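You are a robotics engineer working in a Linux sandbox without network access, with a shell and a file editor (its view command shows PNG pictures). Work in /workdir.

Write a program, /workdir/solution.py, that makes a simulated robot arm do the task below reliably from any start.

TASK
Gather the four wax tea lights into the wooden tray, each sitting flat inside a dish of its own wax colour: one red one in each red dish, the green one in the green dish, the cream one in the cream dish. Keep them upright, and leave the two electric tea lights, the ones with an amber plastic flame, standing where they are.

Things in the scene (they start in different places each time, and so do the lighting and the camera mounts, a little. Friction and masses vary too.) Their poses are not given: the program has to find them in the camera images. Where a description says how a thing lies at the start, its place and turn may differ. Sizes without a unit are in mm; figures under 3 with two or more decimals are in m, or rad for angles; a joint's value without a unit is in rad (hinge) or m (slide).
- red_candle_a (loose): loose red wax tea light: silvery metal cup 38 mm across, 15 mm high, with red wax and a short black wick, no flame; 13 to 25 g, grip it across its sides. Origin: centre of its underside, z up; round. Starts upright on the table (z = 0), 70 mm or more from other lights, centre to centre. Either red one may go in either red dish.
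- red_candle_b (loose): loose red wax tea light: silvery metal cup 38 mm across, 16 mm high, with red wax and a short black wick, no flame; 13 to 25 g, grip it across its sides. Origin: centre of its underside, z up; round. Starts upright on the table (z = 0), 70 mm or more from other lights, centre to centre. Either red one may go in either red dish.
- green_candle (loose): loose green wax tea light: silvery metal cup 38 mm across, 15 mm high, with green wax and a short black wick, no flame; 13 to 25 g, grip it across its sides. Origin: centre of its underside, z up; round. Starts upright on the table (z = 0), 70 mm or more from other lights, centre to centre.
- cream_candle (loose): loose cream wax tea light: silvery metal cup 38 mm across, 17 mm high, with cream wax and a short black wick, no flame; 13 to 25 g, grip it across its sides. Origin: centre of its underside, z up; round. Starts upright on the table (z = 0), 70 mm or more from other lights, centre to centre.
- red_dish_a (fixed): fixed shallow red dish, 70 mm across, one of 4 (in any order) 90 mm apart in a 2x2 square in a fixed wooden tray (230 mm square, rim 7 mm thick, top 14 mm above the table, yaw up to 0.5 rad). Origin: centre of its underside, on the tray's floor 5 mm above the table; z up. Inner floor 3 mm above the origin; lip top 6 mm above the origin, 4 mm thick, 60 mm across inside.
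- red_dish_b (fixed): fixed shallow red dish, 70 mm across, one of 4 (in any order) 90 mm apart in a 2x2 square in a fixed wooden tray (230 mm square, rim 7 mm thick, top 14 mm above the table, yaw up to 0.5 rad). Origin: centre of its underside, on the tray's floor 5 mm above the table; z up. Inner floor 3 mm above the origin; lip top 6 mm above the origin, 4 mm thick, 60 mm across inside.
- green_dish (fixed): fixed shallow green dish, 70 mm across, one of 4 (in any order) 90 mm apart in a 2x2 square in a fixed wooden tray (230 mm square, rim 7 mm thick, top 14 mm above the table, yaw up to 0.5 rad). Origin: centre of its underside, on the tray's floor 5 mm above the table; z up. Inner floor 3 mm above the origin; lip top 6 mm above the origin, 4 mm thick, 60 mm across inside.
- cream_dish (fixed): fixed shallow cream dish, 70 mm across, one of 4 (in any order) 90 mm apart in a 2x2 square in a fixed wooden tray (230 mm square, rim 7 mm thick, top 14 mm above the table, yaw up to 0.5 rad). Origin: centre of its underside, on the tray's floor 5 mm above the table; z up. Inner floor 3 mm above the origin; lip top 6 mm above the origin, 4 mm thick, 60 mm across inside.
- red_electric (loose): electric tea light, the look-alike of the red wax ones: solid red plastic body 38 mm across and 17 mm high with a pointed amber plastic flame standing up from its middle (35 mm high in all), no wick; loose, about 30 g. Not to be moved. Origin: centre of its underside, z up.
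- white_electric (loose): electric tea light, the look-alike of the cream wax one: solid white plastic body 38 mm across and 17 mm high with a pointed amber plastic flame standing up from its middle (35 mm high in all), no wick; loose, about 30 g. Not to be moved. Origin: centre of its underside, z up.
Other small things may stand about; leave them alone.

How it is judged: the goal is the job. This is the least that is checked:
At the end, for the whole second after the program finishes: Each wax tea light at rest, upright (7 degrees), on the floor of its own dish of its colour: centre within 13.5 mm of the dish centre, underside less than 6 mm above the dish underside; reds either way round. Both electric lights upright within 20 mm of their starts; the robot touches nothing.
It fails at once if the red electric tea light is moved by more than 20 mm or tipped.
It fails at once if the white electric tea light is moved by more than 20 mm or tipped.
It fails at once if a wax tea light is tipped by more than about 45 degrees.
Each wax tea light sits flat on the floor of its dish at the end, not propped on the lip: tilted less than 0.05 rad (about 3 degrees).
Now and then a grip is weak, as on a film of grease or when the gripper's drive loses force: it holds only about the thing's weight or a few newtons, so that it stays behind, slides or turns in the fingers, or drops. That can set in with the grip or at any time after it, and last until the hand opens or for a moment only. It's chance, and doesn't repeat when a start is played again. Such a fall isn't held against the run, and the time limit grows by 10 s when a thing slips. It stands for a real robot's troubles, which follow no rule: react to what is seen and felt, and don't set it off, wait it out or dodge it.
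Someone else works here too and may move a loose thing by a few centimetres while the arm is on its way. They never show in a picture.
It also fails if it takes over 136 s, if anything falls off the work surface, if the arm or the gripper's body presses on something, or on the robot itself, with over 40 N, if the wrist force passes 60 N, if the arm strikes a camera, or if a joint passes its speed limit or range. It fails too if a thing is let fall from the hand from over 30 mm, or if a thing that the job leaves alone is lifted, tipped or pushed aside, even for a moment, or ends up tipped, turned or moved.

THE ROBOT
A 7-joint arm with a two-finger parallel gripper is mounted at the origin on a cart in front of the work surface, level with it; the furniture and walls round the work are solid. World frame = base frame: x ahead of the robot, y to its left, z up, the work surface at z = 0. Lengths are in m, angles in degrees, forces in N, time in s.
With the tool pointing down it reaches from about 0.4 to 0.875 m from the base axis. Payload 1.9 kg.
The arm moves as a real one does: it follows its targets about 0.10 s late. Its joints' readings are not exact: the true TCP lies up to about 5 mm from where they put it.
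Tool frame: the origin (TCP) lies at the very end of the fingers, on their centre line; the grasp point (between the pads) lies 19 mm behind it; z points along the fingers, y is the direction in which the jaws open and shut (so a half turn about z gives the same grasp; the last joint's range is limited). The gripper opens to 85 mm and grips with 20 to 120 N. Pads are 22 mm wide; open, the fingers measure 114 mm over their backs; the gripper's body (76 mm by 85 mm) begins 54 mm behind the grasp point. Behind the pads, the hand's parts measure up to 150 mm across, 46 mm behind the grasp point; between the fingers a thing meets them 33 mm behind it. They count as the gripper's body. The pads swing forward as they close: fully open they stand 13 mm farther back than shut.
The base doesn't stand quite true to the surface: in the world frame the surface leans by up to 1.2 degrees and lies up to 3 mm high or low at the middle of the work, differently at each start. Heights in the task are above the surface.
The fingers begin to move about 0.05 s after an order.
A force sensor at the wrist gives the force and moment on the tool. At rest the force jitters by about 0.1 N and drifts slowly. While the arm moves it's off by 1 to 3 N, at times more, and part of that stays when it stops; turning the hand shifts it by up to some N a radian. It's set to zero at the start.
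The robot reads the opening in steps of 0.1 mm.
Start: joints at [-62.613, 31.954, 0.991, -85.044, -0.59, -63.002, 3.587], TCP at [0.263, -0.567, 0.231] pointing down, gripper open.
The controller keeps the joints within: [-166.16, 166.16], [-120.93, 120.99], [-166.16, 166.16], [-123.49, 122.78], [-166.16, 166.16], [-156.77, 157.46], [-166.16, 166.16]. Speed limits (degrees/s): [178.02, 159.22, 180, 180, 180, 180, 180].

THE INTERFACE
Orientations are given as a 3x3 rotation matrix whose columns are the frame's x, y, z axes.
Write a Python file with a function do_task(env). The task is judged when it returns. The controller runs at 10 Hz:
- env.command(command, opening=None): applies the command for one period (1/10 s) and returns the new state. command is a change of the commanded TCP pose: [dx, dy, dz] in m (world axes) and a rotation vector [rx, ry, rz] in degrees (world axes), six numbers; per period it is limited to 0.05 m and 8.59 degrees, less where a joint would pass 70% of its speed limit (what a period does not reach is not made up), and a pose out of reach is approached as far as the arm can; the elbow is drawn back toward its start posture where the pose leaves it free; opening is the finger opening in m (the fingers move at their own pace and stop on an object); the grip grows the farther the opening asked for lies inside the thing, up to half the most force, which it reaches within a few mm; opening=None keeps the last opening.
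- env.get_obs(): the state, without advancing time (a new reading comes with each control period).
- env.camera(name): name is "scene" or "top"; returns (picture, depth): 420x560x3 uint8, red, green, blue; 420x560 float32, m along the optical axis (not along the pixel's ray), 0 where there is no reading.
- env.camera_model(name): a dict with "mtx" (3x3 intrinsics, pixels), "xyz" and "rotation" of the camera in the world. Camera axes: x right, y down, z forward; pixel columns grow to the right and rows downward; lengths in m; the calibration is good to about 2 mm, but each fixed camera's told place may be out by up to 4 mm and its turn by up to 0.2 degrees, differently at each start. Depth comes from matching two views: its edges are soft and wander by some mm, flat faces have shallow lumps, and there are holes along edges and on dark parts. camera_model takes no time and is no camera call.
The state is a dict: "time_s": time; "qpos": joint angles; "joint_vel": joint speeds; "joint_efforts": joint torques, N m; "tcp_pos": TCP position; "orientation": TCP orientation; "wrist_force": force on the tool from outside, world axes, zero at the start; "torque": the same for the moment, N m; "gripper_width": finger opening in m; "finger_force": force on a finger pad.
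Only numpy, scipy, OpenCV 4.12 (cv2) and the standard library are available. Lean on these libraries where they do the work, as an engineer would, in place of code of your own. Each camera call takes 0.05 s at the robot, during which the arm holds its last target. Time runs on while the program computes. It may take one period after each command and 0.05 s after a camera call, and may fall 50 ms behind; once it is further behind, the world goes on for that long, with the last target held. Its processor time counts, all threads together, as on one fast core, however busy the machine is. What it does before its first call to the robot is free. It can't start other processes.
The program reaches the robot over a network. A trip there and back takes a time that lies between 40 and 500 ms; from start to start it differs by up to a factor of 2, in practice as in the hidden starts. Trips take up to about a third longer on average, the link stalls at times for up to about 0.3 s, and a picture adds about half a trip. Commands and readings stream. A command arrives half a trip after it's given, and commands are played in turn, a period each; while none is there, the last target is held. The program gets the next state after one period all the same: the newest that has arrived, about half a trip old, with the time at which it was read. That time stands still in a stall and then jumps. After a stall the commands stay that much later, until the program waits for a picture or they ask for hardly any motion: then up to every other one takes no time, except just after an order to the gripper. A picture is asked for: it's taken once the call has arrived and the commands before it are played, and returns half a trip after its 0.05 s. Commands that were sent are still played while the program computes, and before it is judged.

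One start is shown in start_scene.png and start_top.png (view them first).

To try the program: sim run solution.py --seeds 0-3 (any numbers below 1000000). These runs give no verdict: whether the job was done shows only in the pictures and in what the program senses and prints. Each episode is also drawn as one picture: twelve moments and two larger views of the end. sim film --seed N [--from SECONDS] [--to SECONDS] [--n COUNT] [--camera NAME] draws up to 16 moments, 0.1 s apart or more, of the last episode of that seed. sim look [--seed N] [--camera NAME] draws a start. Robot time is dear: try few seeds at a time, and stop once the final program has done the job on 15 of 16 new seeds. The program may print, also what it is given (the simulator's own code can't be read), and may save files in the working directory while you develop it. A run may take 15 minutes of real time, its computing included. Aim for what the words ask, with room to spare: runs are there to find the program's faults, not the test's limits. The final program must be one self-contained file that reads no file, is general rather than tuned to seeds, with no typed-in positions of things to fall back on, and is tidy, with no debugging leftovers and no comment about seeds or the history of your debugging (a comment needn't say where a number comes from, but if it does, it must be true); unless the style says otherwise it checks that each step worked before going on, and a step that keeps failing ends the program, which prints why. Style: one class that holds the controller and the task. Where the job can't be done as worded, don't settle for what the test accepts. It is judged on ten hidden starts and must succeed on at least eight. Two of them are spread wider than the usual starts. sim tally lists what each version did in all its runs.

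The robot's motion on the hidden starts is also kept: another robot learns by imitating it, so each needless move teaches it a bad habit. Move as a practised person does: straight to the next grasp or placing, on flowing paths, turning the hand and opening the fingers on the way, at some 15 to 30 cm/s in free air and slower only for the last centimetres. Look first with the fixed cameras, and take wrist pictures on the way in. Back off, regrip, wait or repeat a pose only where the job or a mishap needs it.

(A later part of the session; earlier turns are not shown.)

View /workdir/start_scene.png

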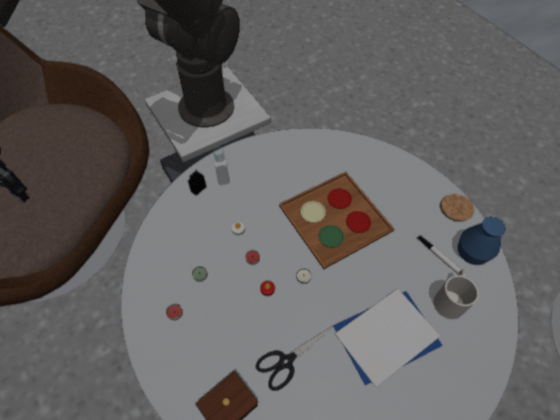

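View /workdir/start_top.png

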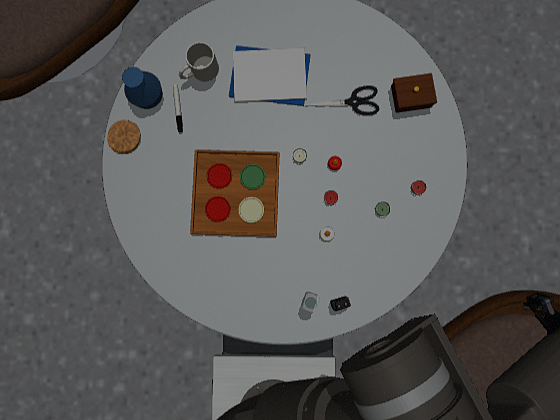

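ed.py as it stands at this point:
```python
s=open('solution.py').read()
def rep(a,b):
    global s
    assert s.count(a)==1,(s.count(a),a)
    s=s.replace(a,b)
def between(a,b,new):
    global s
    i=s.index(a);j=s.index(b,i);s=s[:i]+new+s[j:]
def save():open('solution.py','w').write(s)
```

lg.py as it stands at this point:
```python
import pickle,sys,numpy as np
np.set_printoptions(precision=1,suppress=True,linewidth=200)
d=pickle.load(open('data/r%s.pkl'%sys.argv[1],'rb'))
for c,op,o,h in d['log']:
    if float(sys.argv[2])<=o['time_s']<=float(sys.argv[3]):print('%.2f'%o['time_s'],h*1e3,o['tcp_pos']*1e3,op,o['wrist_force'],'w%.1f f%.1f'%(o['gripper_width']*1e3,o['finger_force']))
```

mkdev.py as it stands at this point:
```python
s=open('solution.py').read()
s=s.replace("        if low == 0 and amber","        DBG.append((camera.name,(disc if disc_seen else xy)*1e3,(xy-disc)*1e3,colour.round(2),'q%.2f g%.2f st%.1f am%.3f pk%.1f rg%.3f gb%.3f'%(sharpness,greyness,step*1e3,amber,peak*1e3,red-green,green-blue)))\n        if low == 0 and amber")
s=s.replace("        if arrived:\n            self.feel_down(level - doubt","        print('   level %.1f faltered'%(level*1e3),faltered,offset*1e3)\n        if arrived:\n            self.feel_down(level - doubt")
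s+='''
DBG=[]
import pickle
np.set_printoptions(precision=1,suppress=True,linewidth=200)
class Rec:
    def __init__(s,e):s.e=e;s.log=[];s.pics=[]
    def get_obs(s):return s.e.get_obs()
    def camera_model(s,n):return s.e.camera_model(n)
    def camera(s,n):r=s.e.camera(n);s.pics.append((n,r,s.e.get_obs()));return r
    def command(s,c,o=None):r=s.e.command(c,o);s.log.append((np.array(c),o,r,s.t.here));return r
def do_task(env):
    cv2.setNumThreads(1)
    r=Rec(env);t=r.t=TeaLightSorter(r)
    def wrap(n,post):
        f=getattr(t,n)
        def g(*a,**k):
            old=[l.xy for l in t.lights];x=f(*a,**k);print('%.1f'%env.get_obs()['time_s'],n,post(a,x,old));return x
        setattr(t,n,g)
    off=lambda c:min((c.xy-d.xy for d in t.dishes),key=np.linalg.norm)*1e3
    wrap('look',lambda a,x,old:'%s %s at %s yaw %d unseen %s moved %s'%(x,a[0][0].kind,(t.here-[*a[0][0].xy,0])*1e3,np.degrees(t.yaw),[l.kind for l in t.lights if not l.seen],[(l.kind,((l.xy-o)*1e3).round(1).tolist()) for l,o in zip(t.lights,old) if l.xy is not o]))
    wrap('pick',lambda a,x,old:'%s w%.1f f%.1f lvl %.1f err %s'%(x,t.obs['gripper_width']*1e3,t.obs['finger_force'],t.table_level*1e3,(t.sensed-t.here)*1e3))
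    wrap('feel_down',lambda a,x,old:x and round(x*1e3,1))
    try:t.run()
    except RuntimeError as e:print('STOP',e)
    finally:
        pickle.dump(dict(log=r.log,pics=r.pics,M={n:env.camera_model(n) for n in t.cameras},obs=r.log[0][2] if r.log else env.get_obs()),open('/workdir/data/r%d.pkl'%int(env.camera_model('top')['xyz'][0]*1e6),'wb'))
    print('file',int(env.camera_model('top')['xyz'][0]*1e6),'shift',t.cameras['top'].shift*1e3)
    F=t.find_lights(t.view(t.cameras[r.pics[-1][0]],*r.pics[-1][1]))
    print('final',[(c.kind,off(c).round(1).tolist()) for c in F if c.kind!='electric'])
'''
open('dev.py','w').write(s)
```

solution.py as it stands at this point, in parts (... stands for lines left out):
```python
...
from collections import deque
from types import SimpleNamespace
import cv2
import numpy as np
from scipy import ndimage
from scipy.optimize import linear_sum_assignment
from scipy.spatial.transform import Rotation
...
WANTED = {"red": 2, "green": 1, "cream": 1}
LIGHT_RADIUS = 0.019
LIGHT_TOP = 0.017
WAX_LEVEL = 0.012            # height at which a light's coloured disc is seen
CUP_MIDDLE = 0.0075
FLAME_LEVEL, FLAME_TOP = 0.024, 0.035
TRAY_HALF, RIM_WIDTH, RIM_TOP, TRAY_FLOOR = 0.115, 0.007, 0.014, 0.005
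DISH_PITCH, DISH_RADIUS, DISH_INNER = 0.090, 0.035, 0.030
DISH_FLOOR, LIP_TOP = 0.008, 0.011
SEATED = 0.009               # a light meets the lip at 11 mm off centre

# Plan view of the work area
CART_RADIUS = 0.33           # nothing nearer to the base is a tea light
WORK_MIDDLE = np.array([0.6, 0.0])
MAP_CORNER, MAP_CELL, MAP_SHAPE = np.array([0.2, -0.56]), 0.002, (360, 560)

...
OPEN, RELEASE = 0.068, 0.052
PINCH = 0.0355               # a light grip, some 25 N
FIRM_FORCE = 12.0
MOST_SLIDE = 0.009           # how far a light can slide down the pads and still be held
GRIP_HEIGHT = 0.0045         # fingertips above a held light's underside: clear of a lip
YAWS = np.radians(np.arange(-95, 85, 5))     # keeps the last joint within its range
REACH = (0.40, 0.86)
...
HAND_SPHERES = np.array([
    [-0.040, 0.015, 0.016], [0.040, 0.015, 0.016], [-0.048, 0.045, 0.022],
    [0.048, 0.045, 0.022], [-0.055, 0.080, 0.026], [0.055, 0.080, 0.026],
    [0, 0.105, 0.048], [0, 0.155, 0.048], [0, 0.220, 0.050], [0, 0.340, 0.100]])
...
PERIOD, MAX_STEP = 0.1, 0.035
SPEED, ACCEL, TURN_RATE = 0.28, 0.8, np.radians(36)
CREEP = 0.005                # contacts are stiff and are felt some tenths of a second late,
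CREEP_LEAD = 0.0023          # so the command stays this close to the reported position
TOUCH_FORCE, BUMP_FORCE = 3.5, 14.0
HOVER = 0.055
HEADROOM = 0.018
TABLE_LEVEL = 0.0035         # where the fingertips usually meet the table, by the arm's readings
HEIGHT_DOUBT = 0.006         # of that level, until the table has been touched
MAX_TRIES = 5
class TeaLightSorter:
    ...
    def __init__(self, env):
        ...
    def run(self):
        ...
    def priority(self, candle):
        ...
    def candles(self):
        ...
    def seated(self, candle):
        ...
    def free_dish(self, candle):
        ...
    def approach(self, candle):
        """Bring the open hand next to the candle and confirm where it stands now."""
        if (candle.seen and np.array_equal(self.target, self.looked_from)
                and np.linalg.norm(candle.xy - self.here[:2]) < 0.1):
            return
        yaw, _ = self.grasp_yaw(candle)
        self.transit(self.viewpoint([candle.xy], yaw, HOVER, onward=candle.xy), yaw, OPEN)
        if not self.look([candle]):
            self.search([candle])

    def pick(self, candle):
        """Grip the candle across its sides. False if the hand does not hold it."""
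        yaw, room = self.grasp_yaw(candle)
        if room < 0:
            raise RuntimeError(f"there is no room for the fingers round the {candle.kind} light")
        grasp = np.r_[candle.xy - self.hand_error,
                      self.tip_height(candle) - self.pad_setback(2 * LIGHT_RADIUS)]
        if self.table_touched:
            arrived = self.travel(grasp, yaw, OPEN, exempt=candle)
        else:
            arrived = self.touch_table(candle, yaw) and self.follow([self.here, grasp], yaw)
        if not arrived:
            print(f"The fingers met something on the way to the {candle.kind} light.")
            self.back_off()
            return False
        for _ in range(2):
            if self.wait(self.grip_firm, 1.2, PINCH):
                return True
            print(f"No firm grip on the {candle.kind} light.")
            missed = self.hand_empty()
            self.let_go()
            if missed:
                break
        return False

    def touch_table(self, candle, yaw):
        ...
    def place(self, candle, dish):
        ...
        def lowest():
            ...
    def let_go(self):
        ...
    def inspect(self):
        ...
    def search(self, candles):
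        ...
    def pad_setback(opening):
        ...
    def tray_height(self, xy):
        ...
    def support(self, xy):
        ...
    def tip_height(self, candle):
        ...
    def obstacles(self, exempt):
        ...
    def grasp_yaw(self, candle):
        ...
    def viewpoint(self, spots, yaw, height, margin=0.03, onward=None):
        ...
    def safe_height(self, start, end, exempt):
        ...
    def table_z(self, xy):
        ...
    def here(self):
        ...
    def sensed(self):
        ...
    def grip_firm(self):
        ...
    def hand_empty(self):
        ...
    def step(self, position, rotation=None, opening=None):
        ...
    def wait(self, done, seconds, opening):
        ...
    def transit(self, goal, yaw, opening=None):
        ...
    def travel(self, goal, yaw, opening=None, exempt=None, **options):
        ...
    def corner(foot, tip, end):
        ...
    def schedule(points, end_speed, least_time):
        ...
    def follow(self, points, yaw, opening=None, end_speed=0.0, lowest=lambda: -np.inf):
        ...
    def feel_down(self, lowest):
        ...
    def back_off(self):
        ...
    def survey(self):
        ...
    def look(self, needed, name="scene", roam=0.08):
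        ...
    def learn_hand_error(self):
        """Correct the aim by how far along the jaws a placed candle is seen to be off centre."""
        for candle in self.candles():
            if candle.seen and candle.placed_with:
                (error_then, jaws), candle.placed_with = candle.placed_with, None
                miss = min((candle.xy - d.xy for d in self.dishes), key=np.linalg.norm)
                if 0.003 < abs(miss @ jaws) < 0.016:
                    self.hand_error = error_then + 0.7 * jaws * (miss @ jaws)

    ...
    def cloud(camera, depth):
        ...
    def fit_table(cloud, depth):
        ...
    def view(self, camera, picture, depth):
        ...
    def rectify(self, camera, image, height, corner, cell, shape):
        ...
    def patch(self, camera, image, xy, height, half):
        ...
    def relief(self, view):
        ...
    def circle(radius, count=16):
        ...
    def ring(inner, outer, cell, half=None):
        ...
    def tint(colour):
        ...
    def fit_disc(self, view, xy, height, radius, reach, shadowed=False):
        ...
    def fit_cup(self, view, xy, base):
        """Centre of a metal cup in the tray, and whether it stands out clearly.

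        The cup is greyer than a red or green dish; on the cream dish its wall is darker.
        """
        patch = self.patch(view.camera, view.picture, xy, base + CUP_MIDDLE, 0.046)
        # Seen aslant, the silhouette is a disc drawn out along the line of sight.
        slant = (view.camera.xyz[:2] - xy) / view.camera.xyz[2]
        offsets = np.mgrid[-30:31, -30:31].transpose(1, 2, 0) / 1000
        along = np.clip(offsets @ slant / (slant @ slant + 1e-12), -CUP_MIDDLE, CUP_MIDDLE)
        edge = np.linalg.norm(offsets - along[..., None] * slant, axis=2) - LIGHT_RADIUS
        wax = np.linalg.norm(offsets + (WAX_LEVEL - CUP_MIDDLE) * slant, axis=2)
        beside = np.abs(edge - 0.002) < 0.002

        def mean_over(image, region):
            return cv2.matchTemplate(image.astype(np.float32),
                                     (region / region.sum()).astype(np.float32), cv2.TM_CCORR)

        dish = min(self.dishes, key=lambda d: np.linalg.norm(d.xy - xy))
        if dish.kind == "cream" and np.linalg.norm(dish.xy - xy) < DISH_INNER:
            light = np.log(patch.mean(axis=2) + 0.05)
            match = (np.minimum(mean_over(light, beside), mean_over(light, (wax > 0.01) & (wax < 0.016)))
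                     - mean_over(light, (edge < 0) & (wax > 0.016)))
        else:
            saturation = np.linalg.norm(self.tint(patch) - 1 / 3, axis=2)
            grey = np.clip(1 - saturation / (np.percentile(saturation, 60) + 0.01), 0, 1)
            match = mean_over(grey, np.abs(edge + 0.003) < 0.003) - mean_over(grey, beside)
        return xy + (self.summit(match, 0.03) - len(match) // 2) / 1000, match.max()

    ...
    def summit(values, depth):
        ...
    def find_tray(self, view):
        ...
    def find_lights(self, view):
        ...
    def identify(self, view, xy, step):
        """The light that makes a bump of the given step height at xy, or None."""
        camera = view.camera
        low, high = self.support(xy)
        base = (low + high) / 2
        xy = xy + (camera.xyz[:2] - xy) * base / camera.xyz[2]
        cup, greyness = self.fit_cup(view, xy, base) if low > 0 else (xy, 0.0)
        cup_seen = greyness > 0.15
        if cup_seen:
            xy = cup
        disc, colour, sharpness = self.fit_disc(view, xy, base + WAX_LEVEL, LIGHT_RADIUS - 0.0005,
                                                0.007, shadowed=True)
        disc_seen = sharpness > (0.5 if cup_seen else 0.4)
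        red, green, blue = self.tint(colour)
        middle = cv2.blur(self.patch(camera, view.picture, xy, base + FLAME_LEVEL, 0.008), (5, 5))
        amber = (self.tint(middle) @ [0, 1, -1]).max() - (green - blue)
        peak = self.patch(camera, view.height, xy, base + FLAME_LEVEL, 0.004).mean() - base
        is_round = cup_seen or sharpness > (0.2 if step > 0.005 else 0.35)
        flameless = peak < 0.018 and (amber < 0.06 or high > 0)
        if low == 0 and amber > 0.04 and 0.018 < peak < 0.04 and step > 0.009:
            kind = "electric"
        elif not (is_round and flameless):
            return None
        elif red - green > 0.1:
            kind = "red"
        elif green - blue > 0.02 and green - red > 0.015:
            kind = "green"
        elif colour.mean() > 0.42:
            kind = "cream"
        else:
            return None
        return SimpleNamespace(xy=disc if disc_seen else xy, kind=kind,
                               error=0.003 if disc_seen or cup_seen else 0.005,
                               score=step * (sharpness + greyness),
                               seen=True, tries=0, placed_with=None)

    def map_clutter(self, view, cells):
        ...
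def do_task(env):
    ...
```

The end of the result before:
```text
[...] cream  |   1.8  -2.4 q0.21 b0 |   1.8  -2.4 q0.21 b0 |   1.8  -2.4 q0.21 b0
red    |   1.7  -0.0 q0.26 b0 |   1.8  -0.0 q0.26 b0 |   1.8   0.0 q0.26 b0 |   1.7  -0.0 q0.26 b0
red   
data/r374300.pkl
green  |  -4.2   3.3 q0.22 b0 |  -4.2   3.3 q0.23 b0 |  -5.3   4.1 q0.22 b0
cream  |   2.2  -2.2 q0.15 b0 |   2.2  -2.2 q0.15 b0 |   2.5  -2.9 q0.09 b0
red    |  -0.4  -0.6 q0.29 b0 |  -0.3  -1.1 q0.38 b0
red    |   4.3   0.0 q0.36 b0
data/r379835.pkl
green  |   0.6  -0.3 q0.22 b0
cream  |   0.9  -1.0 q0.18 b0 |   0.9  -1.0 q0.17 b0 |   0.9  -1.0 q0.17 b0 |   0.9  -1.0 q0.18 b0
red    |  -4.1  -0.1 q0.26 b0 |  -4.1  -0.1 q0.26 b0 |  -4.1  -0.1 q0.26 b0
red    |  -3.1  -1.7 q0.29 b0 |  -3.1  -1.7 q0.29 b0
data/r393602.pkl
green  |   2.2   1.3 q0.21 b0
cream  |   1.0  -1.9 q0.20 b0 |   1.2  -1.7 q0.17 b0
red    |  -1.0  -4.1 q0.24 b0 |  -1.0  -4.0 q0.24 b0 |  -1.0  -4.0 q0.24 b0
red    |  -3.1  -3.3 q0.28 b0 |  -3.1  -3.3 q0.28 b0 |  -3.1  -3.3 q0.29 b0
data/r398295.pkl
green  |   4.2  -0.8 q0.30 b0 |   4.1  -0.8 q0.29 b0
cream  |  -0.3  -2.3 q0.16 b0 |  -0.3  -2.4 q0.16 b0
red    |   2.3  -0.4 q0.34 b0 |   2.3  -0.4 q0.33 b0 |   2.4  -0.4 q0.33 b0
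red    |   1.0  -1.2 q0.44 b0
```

```bash
cd /workdir; python3 - <<'E'
from ed import *
import ed
rep('"""Centre of a metal cup in the tray, and whether it stands out clearly.','"""Centre of a metal cup in the tray, and how clearly it stands out.')
rep("cup_seen = greyness > 0.15","cup_seen = greyness > 0.08")
rep("disc_seen = sharpness > (0.5 if cup_seen else 0.4)","disc_seen = sharpness > 0.4 and not cup_seen")
rep("0.007, shadowed=True)","0.002 if cup_seen else 0.007, shadowed=True)")
rep("else 0.005,","else 0.006,")
ed.s=ed.s.replace("greyness","clarity")
rep("error_then + 0.7 * jaws * (miss @ jaws)","np.clip(error_then + 0.7 * jaws * (miss @ jaws), -0.005, 0.005)")
rep("SEATED = 0.009 ","SEATED = 0.0095")
rep("""            missed = self.hand_empty()
""","""            missed = self.obs["gripper_width"] < PINCH + 0.001
""")
rep('''        if (candle.seen and np.array_equal(self.target, self.looked_from)
                and np.linalg.norm(candle.xy - self.here[:2]) < 0.1):
            return
''','''        if (candle.seen and np.array_equal(self.target, self.looked_from)
                and np.linalg.norm(candle.xy - self.here[:2]) < 0.1):
            return
''')
save()
s=open('mkdev.py').read().replace('greyness','clarity')
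s=s.replace("open('dev.py','w')","""s+='''    t.transit(np.array([.45,-.33,.14]),t.yaw)
    v=t.view(t.cameras['top'],*env.camera('top'));out=[]
    D=[t.fit_disc(t.view(t.cameras['top'],*r.pics[0][1]),d.xy,.009,.035,.006)[0] for d in t.dishes]
    for c in t.find_lights(v):
        if c.kind!='electric':out.append((c.kind,(min((c.xy-d for d in D),key=np.linalg.norm)*1e3).round(1).tolist()))
    print('top  ',out)
    cv2.imwrite('/workdir/pics/end%d.png'%int(env.camera_model('top')['xyz'][0]*1e6),np.clip(cv2.resize(t.patch(v.camera,v.picture,t.tray.xy,.015,.11)[...,::-1]*190,(440,440)),0,255).astype('u1'))
'''
open('dev.py','w')""")
open('mkdev.py','w').write(s)
E
python3 mkdev.py; sim run dev.py --seeds 5,10-15 | grep -v 'level\|feel_down None'
```

```text
seed 5: ran (40.87 s, 0.3 s of it while the program computed)
  peaks (forces smoothed over 0.04 s; joint_speed as a share of its limit): {'wrist_N': 36.37, 'joint_speed': 0.19}
  printed:
    3.8 look True green at [-10. -10.  55.] yaw 20 unseen [] moved []
    7.3 feel_down -7.8
    8.2 pick True w36.0 f23.9 lvl 2.7 err [ 0.4 -0.5  1. ]
    14.7 look True cream at [-10.   0.  55.] yaw -9 unseen [] moved [('green', [1.9, -2.6])]
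    15.9 pick True w36.1 f26.2 lvl 2.7 err [ 3.4 -1.1  2. ]
    21.6 look True red at [-20.  20.  55.] yaw -20 unseen ['electric'] moved [('cream', [2.2, -2.2])]
    22.9 pick True w36.1 f27.6 lvl 2.7 err [ 1.6 -0.6  1.5]
    29.4 look True red at [-20.  30.  55.] yaw -20 unseen [] moved []
    30.6 pick True w36.1 f27.0 lvl 2.7 err [ 0.2 -1.5  1.6]
    36.1 look True red at [15.5 94.1 90. ] yaw -20 unseen [] moved [('red', [1.6, -3.3])]
    All four wax tea lights sit in their dishes.
    file 352166 shift [ 1. -1.]
    final [('cream', [4.2, -1.8]), ('green', [2.4, -2.7]), ('red', [-0.1, -2.5]), ('red', [2.9, -2.3])]
    top   [('cream', [3.8, -2.1]), ('red', [1.5, -3.7]), ('green', [3.9, -3.9]), ('red', [4.9, -3.8])]
seed 10: ran (38.16 s, 0.33 s of it while the program computed)
  peaks (forces smoothed over 0.04 s; joint_speed as a share of its limit): {'wrist_N': 26.17, 'joint_speed': 0.19}
  printed:
    2.9 look True green at [-10.   0.  55.] yaw -4 unseen [] moved [('electric', [-3.3, 0.8])]
    5.5 feel_down -5.1
    6.5 pick True w36.0 f24.8 lvl 5.5 err [ 0.3 -0.6  0.8]
    14.7 look True red at [-10.  10.  55.] yaw -29 unseen [] moved [('green', [2.8, 1.3])]
    15.9 pick True w36.1 f23.8 lvl 5.5 err [ 3.4 -0.3  1.8]
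    22.0 look True cream at [ 0. 10. 55.] yaw -29 unseen [] moved []
    23.1 pick True w36.1 f26.4 lvl 5.5 err [-1.  -1.6  0.3]
    28.6 look True red at [-20.  20.  55.] yaw -29 unseen ['red'] moved []
    29.8 pick True w36.0 f23.4 lvl 5.5 err [ 0.7 -0.9  1.4]
    34.2 look True red at [-1.2 -2.9 90. ] yaw -29 unseen [] moved []
    All four wax tea lights sit in their dishes.
    file 382770 shift [-0.2  1.8]
    final [('red', [0.9, 0.8]), ('green', [2.9, 0.9]), ('cream', [1.0, 3.2]), ('red', [-0.1, -0.3])]
    top   [('cream', [4.6, -0.1]), ('red', [1.4, 0.4]), ('green', [4.0, 0.6]), ('red', [1.3, -0.2])]
seed 11: ran (45.92 s, 0.35 s of it while the program computed)
  peaks (forces smoothed over 0.04 s; joint_speed as a share of its limit): {'wrist_N': 29.59, 'joint_speed': 0.2}
  printed:
    3.0 look True cream at [-20. -10.  55.] yaw -4 unseen [] moved []
    7.8 feel_down -10.5
    8.7 pick True w36.4 f22.7 lvl 0.1 err [ 0.3 -0.4  0.6]
    The cream light slipped out of the hand.
    10.7 look True cream at [ 20. 130.  70.] yaw -5 unseen ['red'] moved []
    12.1 look True cream at [-10.  10.  55.] yaw -5 unseen ['red'] moved []
    13.4 pick True w36.1 f27.8 lvl 0.1 err [ 0.7 -0.9  1.1]
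    19.4 look True red at [-10.  10.  55.] yaw -14 unseen [] moved [('cream', [1.9, -6.3])]
    20.8 pick True w36.1 f29.0 lvl 0.1 err [-0.1 -0.3  0.9]
    28.0 look True green at [-20.  10.  55.] yaw -14 unseen ['red'] moved []
    29.2 pick True w36.1 f29.8 lvl 0.1 err [1.2 0.6 0.9]
    35.0 look True red at [-10.  10.  55.] yaw -14 unseen [] moved []
    36.3 pick True w36.1 f26.6 lvl 0.1 err [1.2 0.8 0.7]
    39.7 feel_down 13.0
    41.6 look True red at [ 91.7 129.1  90. ] yaw -14 unseen [] moved []
    All four wax tea lights sit in their dishes.
    file 343274 shift [ 1.  -0.7]
    final [('red', [-0.0, -1.7]), ('green', [1.0, -2.0]), ('cream', [4.3, -6.0]), ('red', [1.4, -2.6])]
    top   [('cream', [4.2, -5.9]), ('green', [2.3, -3.1]), ('red', [2.6, -3.3]), ('red', [1.0, -3.0])]
seed 12: ran (38.96 s, 0.29 s of it while the program computed)
  peaks (forces smoothed over 0.04 s; joint_speed as a share of its limit): {'wrist_N': 24.54, 'joint_speed': 0.19}
  printed:
    3.1 look True red at [-20. -10.  55.] yaw -10 unseen ['electric'] moved []
    5.7 feel_down -5.4
    6.6 pick True w36.0 f24.8 lvl 5.1 err [ 0.3 -0.4  1. ]
    12.0 look True cream at [-10.  20.  55.] yaw -29 unseen [] moved []
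    13.2 pick True w36.1 f25.7 lvl 5.1 err [ 3.1 -0.3  1.6]
    18.4 look True green at [-20.  10.  55.] yaw -20 unseen ['red', 'electric'] moved []
    19.6 pick True w36.1 f28.7 lvl 5.1 err [ 0.5 -0.7  0.9]
    27.8 look True red at [-10.  10.  55.] yaw -20 unseen ['electric'] moved []
    28.9 pick True w36.1 f25.3 lvl 5.1 err [0.8 0.2 1. ]
    34.3 look True red at [ 59.9 127.1  90. ] yaw -20 unseen [] moved [('red', [1.8, -2.4])]
    All four wax tea lights sit in their dishes.
    file 339313 shift [ 0.5 -2.1]
    final [('red', [2.5, -1.7]), ('cream', [0.6, -2.0]), ('green', [1.2, -2.0]), ('red', [2.0, -2.7])]
    top   [('green', [3.3, -3.1]), ('red', [5.2, -3.8]), ('cream', [0.6, -2.1]), ('red', [2.8, -3.3])]
seed 13: ran (38.53 s, 0.33 s of it while the program computed)
  peaks (forces smoothed over 0.04 s; joint_speed as a share of its limit): {'wrist_N': 24.91, 'joint_speed': 0.22}; upsets: ['red_candle_a was moved 32 mm at 1.9 s']
  printed:
    2.6 look True green at [-10.   0.  55.] yaw -4 unseen [] moved [('red', [-17.0, -26.9]), ('electric', [-4.1, 1.6])]
    5.4 feel_down -7.5
    6.2 pick True w36.0 f26.5 lvl 3.1 err [ 0.3 -0.5  0.9]
    11.5 look True red at [-10.  10.  55.] yaw -25 unseen [] moved [('green', [2.0, -2.7]), ('electric', [3.1, -0.8])]
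    12.7 pick True w36.0 f25.5 lvl 3.1 err [ 0.3 -0.3  0.7]
    17.6 look True cream at [ 0.  0. 55.] yaw -25 unseen [] moved []
    18.8 pick True w36.1 f30.9 lvl 3.1 err [-0.  -1.3  1.4]
    25.2 look True red at [ 0. 10. 55.] yaw -25 unseen [] moved [('cream', [2.7, -2.5])]
    26.4 pick True w36.1 f30.7 lvl 3.1 err [ 2.2 -1.1  1. ]
    34.0 look True red at [27.2 35.9 90. ] yaw -25 unseen [] moved [('cream', [-2.9, 3.3])]
    All four wax tea lights sit in their dishes.
    file 391080 shift [-1.3  0.3]
    final [('red', [1.3, -2.3]), ('green', [3.1, -2.1]), ('cream', [0.1, 0.6]), ('red', [-0.7, -1.3])]
    top   [('cream', [2.8, -3.3]), ('green', [4.3, -2.6]), ('red', [2.4, -3.5]), ('red', [0.8, -2.5])]
seed 14: ran (38.42 s, 0.26 s of it while the program computed)
  peaks (forces smoothed over 0.04 s; joint_speed as a share of its limit): {'wrist_N': 27.38, 'joint_speed': 0.24}
  printed:
    3.2 look True green at [-20.   0.  55.] yaw 0 unseen [] moved [('electric', [-2.6, 1.5])]
    6.2 feel_down -5.9
    7.0 pick True w36.1 f29.9 lvl 4.6 err [ 0.3 -0.5  0.6]
    13.8 look True cream at [-10.  20.  55.] yaw -35 unseen [] moved []
    15.1 pick True w36.0 f25.8 lvl 4.6 err [ 2.9 -0.2  1.1]
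    20.8 look True red at [-10.  20.  55.] yaw -35 unseen [] moved [('cream', [-3.7, 2.9])]
    22.0 pick True w36.0 f22.8 lvl 4.6 err [ 0.8 -1.1  1.1]
    27.4 look True red at [ 0.  0. 55.] yaw -20 unseen [] moved [('cream', [5.4, -3.7])]
    28.6 pick True w36.1 f27.5 lvl 4.6 err [ 0.9 -0.6  1.5]
    33.8 look True red at [ 56.7 118.9  90. ] yaw -20 unseen [] moved []
    All four wax tea lights sit in their dishes.
    file 339352 shift [ 0.9 -1.3]
    final [('cream', [1.8, -1.0]), ('red', [1.6, -0.1]), ('green', [2.5, 0.5]), ('red', [0.1, -1.6])]
    top   [('cream', [0.9, -1.5]), ('red', [0.9, -2.2]), ('green', [3.6, 0.3]), ('red', [2.1, -0.5])]
seed 15: ran (39.44 s, 0.28 s of it while the program computed)
  peaks (forces smoothed over 0.04 s; joint_speed as a share of its limit): {'wrist_N': 35.64, 'joint_speed': 0.3}
  printed:
    3.0 look True red at [-10.   0.  55.] yaw -10 unseen [] moved []
    6.3 feel_down -7.8
    7.4 pick True w36.1 f28.2 lvl 2.8 err [ 0.1 -0.5  0.9]
    14.1 look True green at [-10.  10.  55.] yaw -29 unseen [] moved []
    15.4 pick True w36.1 f31.2 lvl 2.8 err [ 3.4 -0.2  1.5]
    20.4 look True red at [-20.   0.  55.] yaw 5 unseen ['electric'] moved []
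    21.7 pick True w36.0 f24.4 lvl 2.8 err [ 0.6 -0.6  1.6]
    28.4 look True cream at [-20.  20.  55.] yaw -20 unseen ['electric'] moved []
    29.7 pick True w36.0 f25.3 lvl 2.8 err [ 1.6 -0.7  1.2]
    34.6 look True red at [40.8 80.9 90. ] yaw -20 unseen [] moved [('cream', [3.0, -3.3])]
    All four wax tea lights sit in their dishes.
    file 349279 shift [ 1.9 -1.6]
    final [('red', [1.9, -1.6]), ('green', [2.1, -1.4]), ('red', [2.3, -1.3]), ('cream', [4.0, -2.9])]
    top   [('red', [3.3, -2.9]), ('cream', [3.8, -3.6]), ('red', [4.1, -2.9]), ('green', [3.2, -2.1])]
seed 5 drawn, picture: /workdir/pics/film_39_5.png
seed 10 drawn, picture: /workdir/pics/film_39_10.png
seed 11 drawn, picture: /workdir/pics/film_39_11.png
seed 12 drawn, picture: /workdir/pics/film_39_12.png
seed 13 drawn, picture: /workdir/pics/film_39_13.png
seed 14 drawn, picture: /workdir/pics/film_39_14.png
seed 15 drawn, picture: /workdir/pics/film_39_15.png
7 run
```

```bash
cd /workdir; cat > rl.py <<'E'
import pickle,sys,numpy as np,cv2
np.set_printoptions(precision=1,suppress=True,linewidth=200)
ims=[]
for f in sys.argv[1:]:
    d=pickle.load(open('data/r%s.pkl'%f,'rb'));L=d['log']
    print(f,[((L[i+2][2]['tcp_pos']-L[i][3])[:2]*1e3).round(1).tolist() for i in range(len(L)) if L[i][1]==.052])
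    t=np.array([l[2]['time_s'] for l in L]);p=np.array([l[2]['tcp_pos'] for l in L]);ok=np.r_[True,np.diff(t)>.02];t=t[ok];p=p[ok]
    v=np.linalg.norm(np.diff(p,axis=0),axis=1)/np.diff(t);w=np.array([l[2]['gripper_width'] for l in L])[ok];F=np.array([l[2]['wrist_force'][2] for l in L])[ok]
    im=np.full((260,1800,3),255,'u1')
    for y,c in((np.r_[0,v]*700,(255,0,0)),(p[:,2]*2000,(0,150,0)),(w*2000,(0,0,0)),(F*3,(0,0,255))):cv2.polylines(im,[np.c_[t*42,240-y].astype('i4')],False,c,1,cv2.LINE_AA)
    ims.append(im)
cv2.imwrite('pics/o.png',np.vstack(ims[:5]))
E
python3 rl.py 352166 382770 343274 339313 391080 339352 349279; python3 lg.py 343274 8.3 11
```

View /workdir/pics/o.png

```text
352166 [[0.8, 0.0], [1.7, 0.4], [0.2, -0.8], [1.2, 1.0]]
382770 [[0.1, -0.3], [0.1, -0.3], [2.1, 0.7], [0.4, -0.1]]
343274 [[1.6, 0.3], [0.1, -0.4], [0.5, 0.2], [1.6, -0.0]]
339313 [[1.1, 0.2], [-0.0, -0.4], [0.1, -0.3], [0.6, -0.1]]
391080 [[1.0, 0.0], [0.3, 0.1], [1.0, 0.2], [0.1, -0.3]]
339352 [[1.7, 0.5], [-0.3, 0.0], [0.6, -1.0], [1.9, 0.2]]
349279 [[0.7, -0.0], [2.4, 0.6], [0.6, -0.1], [0.6, 0.4]]
8.38 [ 468.2 -394.7    3.3] [ 467.8 -394.5   -3.7] None [-0.4 -0.6 -0.3] w68.0 f0.0
8.47 [ 468.2 -394.7    3.3] [ 467.8 -394.6    0.8] None [0.3 0.2 0.1] w68.0 f0.0
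8.57 [ 468.2 -394.7    3.3] [ 468.6 -395.3    4.8] None [-0.  -0.4 -0. ] w57.4 f0.0
8.67 [ 468.2 -394.7    3.3] [ 468.5 -395.3    5.5] None [0.  0.2 0.4] w43.6 f0.2
8.72 [ 468.2 -394.7    3.3] [ 468.5 -395.2    5.7] None [-0.6  1.7  8. ] w36.4 f22.7
8.88 [ 468.2 -394.7    3.3] [ 468.4 -395.1    5.8] None [ 0.2 -0.2  0.5] w36.0 f27.9
8.97 [ 468.2 -394.7    7.3] [ 468.4 -395.1    5.9] None [-0.1 -0.  -0.2] w36.0 f27.9
9.07 [ 468.5 -393.4   18.5] [ 468.5 -395.2    6. ] None [-0.2 -0.1 -0.1] w37.3 f1.9
9.18 [ 470.2 -385.    29.6] [ 468.3 -395.     6.1] None [-0.1 -0.2  0.1] w37.4 f0.8
9.28 [ 473.6 -368.    36.8] [ 467.8 -394.7    6.9] None [-0.  -0.3 -0.3] w37.4 f0.7
9.37 [ 478.6 -342.7   39.9] [ 467.2 -393.8   12. ] None [-0.4 -0.  -1.2] w37.4 f0.6
9.45 [ 484.  -315.7   40. ] [ 468.7 -392.4   22. ] None [-0.  -0.1  0.1] w35.6 f0.0
9.57 [ 489.4 -288.7   40. ] [ 477.  -383.6   38.9] None [ 0.5 -2.2  1. ] w35.4 f0.0
9.68 [ 492.7 -272.5   40. ] [ 479.5 -361.4   44.8] None [ 0.9 -0.1  0.1] w35.4 f0.0
9.72 [ 494.3 -264.4   40. ] [ 481.6 -348.1   46. ] 0.068 [-0.  -0.2  0.1] w35.4 f0.0
9.86 [ 493.5 -264.3   43.2] [ 489.5 -311.3   46.3] None [-0.2 -0.5  1.5] w35.4 f0.0
9.96 [ 491.2 -264.1   52.7] [ 494.5 -286.1   46. ] None [0.2 1.1 0.9] w35.4 f0.0
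10.07 [ 488.8 -263.9   62.3] [ 497.9 -269.    45.6] None [0.8 0.6 0.9] w35.4 f0.0
10.18 [ 487.4 -263.8   68.1] [ 496.7 -264.    45.2] None [0.3 0.4 0.7] w46.3 f0.0
10.82 [ 486.9 -263.8   70. ] [ 488.2 -263.4   73.3] None [ 0.3 -0.4  0. ] w68.0 f0.0
10.87 [ 486.1 -267.    69.6] [ 488.1 -263.5   73.3] 0.068 [ 0.3 -0.1  0. ] w68.0 f0.0
```

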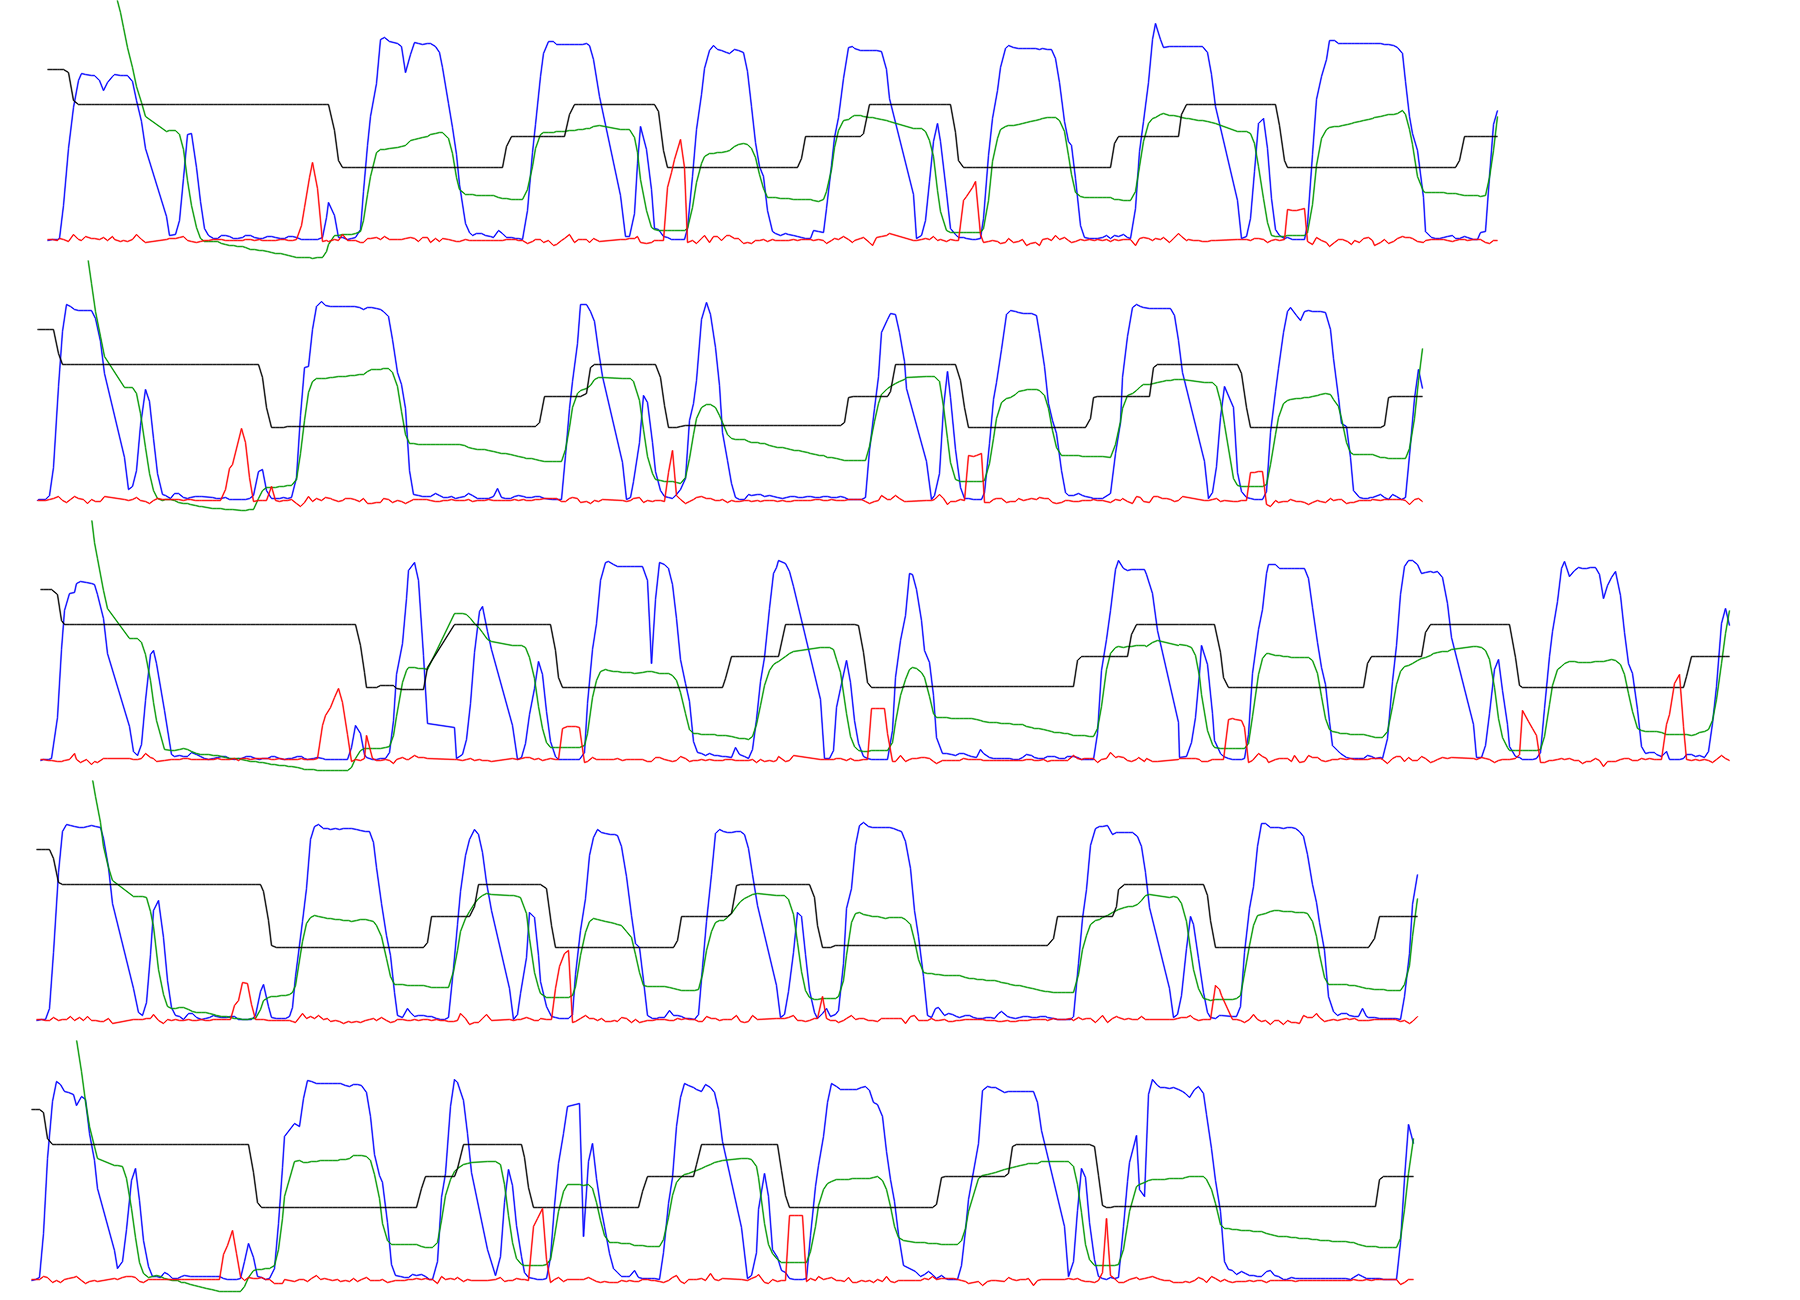

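```bash
cd /workdir; cat > fl.py <<'E'
import pickle,glob,numpy as np
for f in sorted(glob.glob('data/r*.pkl')):
    L=pickle.load(open(f,'rb'))['log']
    for i,l in enumerate(L):
        if l[1]==.0355:
            j=next((k for k in range(i+1,len(L)) if L[k][1]),len(L));F=np.array([x[2]['finger_force'] for x in L[i:j]]);k=np.argmax(F>12);F=F[k:]
            dip=(np.maximum.accumulate(F)-F)
            if dip.max()>1.6:
                print(f,'%.1f'%l[2]['time_s'],' '.join('%.0f/%.1f/%.0f'%(x[2]['finger_force'],x[2]['gripper_width']*1e3,x[2]['wrist_force'][2]) for x in L[i+k:j][:14]),'min %.1f'%F.min())
E
python3 fl.py
```

```text
data/r339313.pkl 19.2 29/36.1/8 29/36.1/0 29/36.1/-0 7/37.1/-0 7/37.1/-1 7/37.1/-0 7/37.1/0 7/37.1/1 7/37.1/0 7/37.1/1 7/37.1/1 7/37.1/-0 7/37.1/-0 7/37.1/-0 min 6.9
data/r343274.pkl 8.2 23/36.4/8 28/36.0/0 28/36.0/-0 2/37.3/-0 1/37.4/0 1/37.4/-0 1/37.4/-1 0/35.6/0 0/35.4/1 0/35.4/0 min 0.0
data/r343274.pkl 20.2 29/36.1/17 29/36.1/17 29/36.1/17 29/36.1/17 29/36.1/9 29/36.1/-1 29/36.1/-0 29/36.1/1 17/36.7/-1 16/36.7/0 16/36.7/0 16/36.7/0 16/36.7/1 16/36.7/1 min 16.0
data/r349279.pkl 14.9 31/36.1/20 32/36.1/23 32/36.1/31 33/36.1/36 31/36.1/0 31/36.1/-1 31/36.1/1 31/36.1/-1 31/36.1/-0 31/36.1/-1 31/36.1/-1 31/36.1/-1 31/36.1/0 31/36.1/1 min 30.6
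data/r352166.pkl 15.4 26/36.1/17 27/36.1/23 27/36.1/27 28/36.1/34 27/36.1/24 26/36.0/-1 26/36.0/-0 26/36.0/-1 26/36.0/1 26/36.0/1 26/36.0/-1 26/36.0/1 26/36.0/1 26/36.0/-0 min 25.9
data/r382770.pkl 5.8 25/36.0/4 25/36.0/-0 25/36.0/-0 15/36.4/-0 13/36.6/-0 13/36.6/0 13/36.6/-1 13/36.6/-2 13/36.6/-1 13/36.6/1 13/36.6/-0 13/36.6/0 13/36.6/-0 13/36.6/1 min 13.0
data/r382770.pkl 15.5 24/36.1/9 25/36.0/16 26/36.0/1 6/37.0/0 2/37.1/-1 2/37.1/-1 2/37.1/0 2/37.1/1 2/37.1/1 2/37.1/0 2/37.1/0 2/37.1/-0 2/37.1/-0 2/37.1/0 min 2.3
data/r391080.pkl 25.9 31/36.1/20 30/36.1/2 9/36.7/0 6/37.0/-1 6/37.0/-1 6/37.0/-0 6/37.0/0 5/37.0/1 5/37.0/0 6/37.0/1 5/37.0/1 5/37.0/1 5/37.0/0 5/37.0/0 min 5.5
data/r393602.pkl 7.4 12/68.0/25 6/68.0/13 0/68.0/0 0/68.0/-0 0/66.6/0 0/46.1/0 24/36.1/6 25/36.0/1 25/36.0/-0 25/36.0/-0 25/36.0/-0 25/36.0/-1 25/36.0/-2 25/36.0/-1 min 0.0
```

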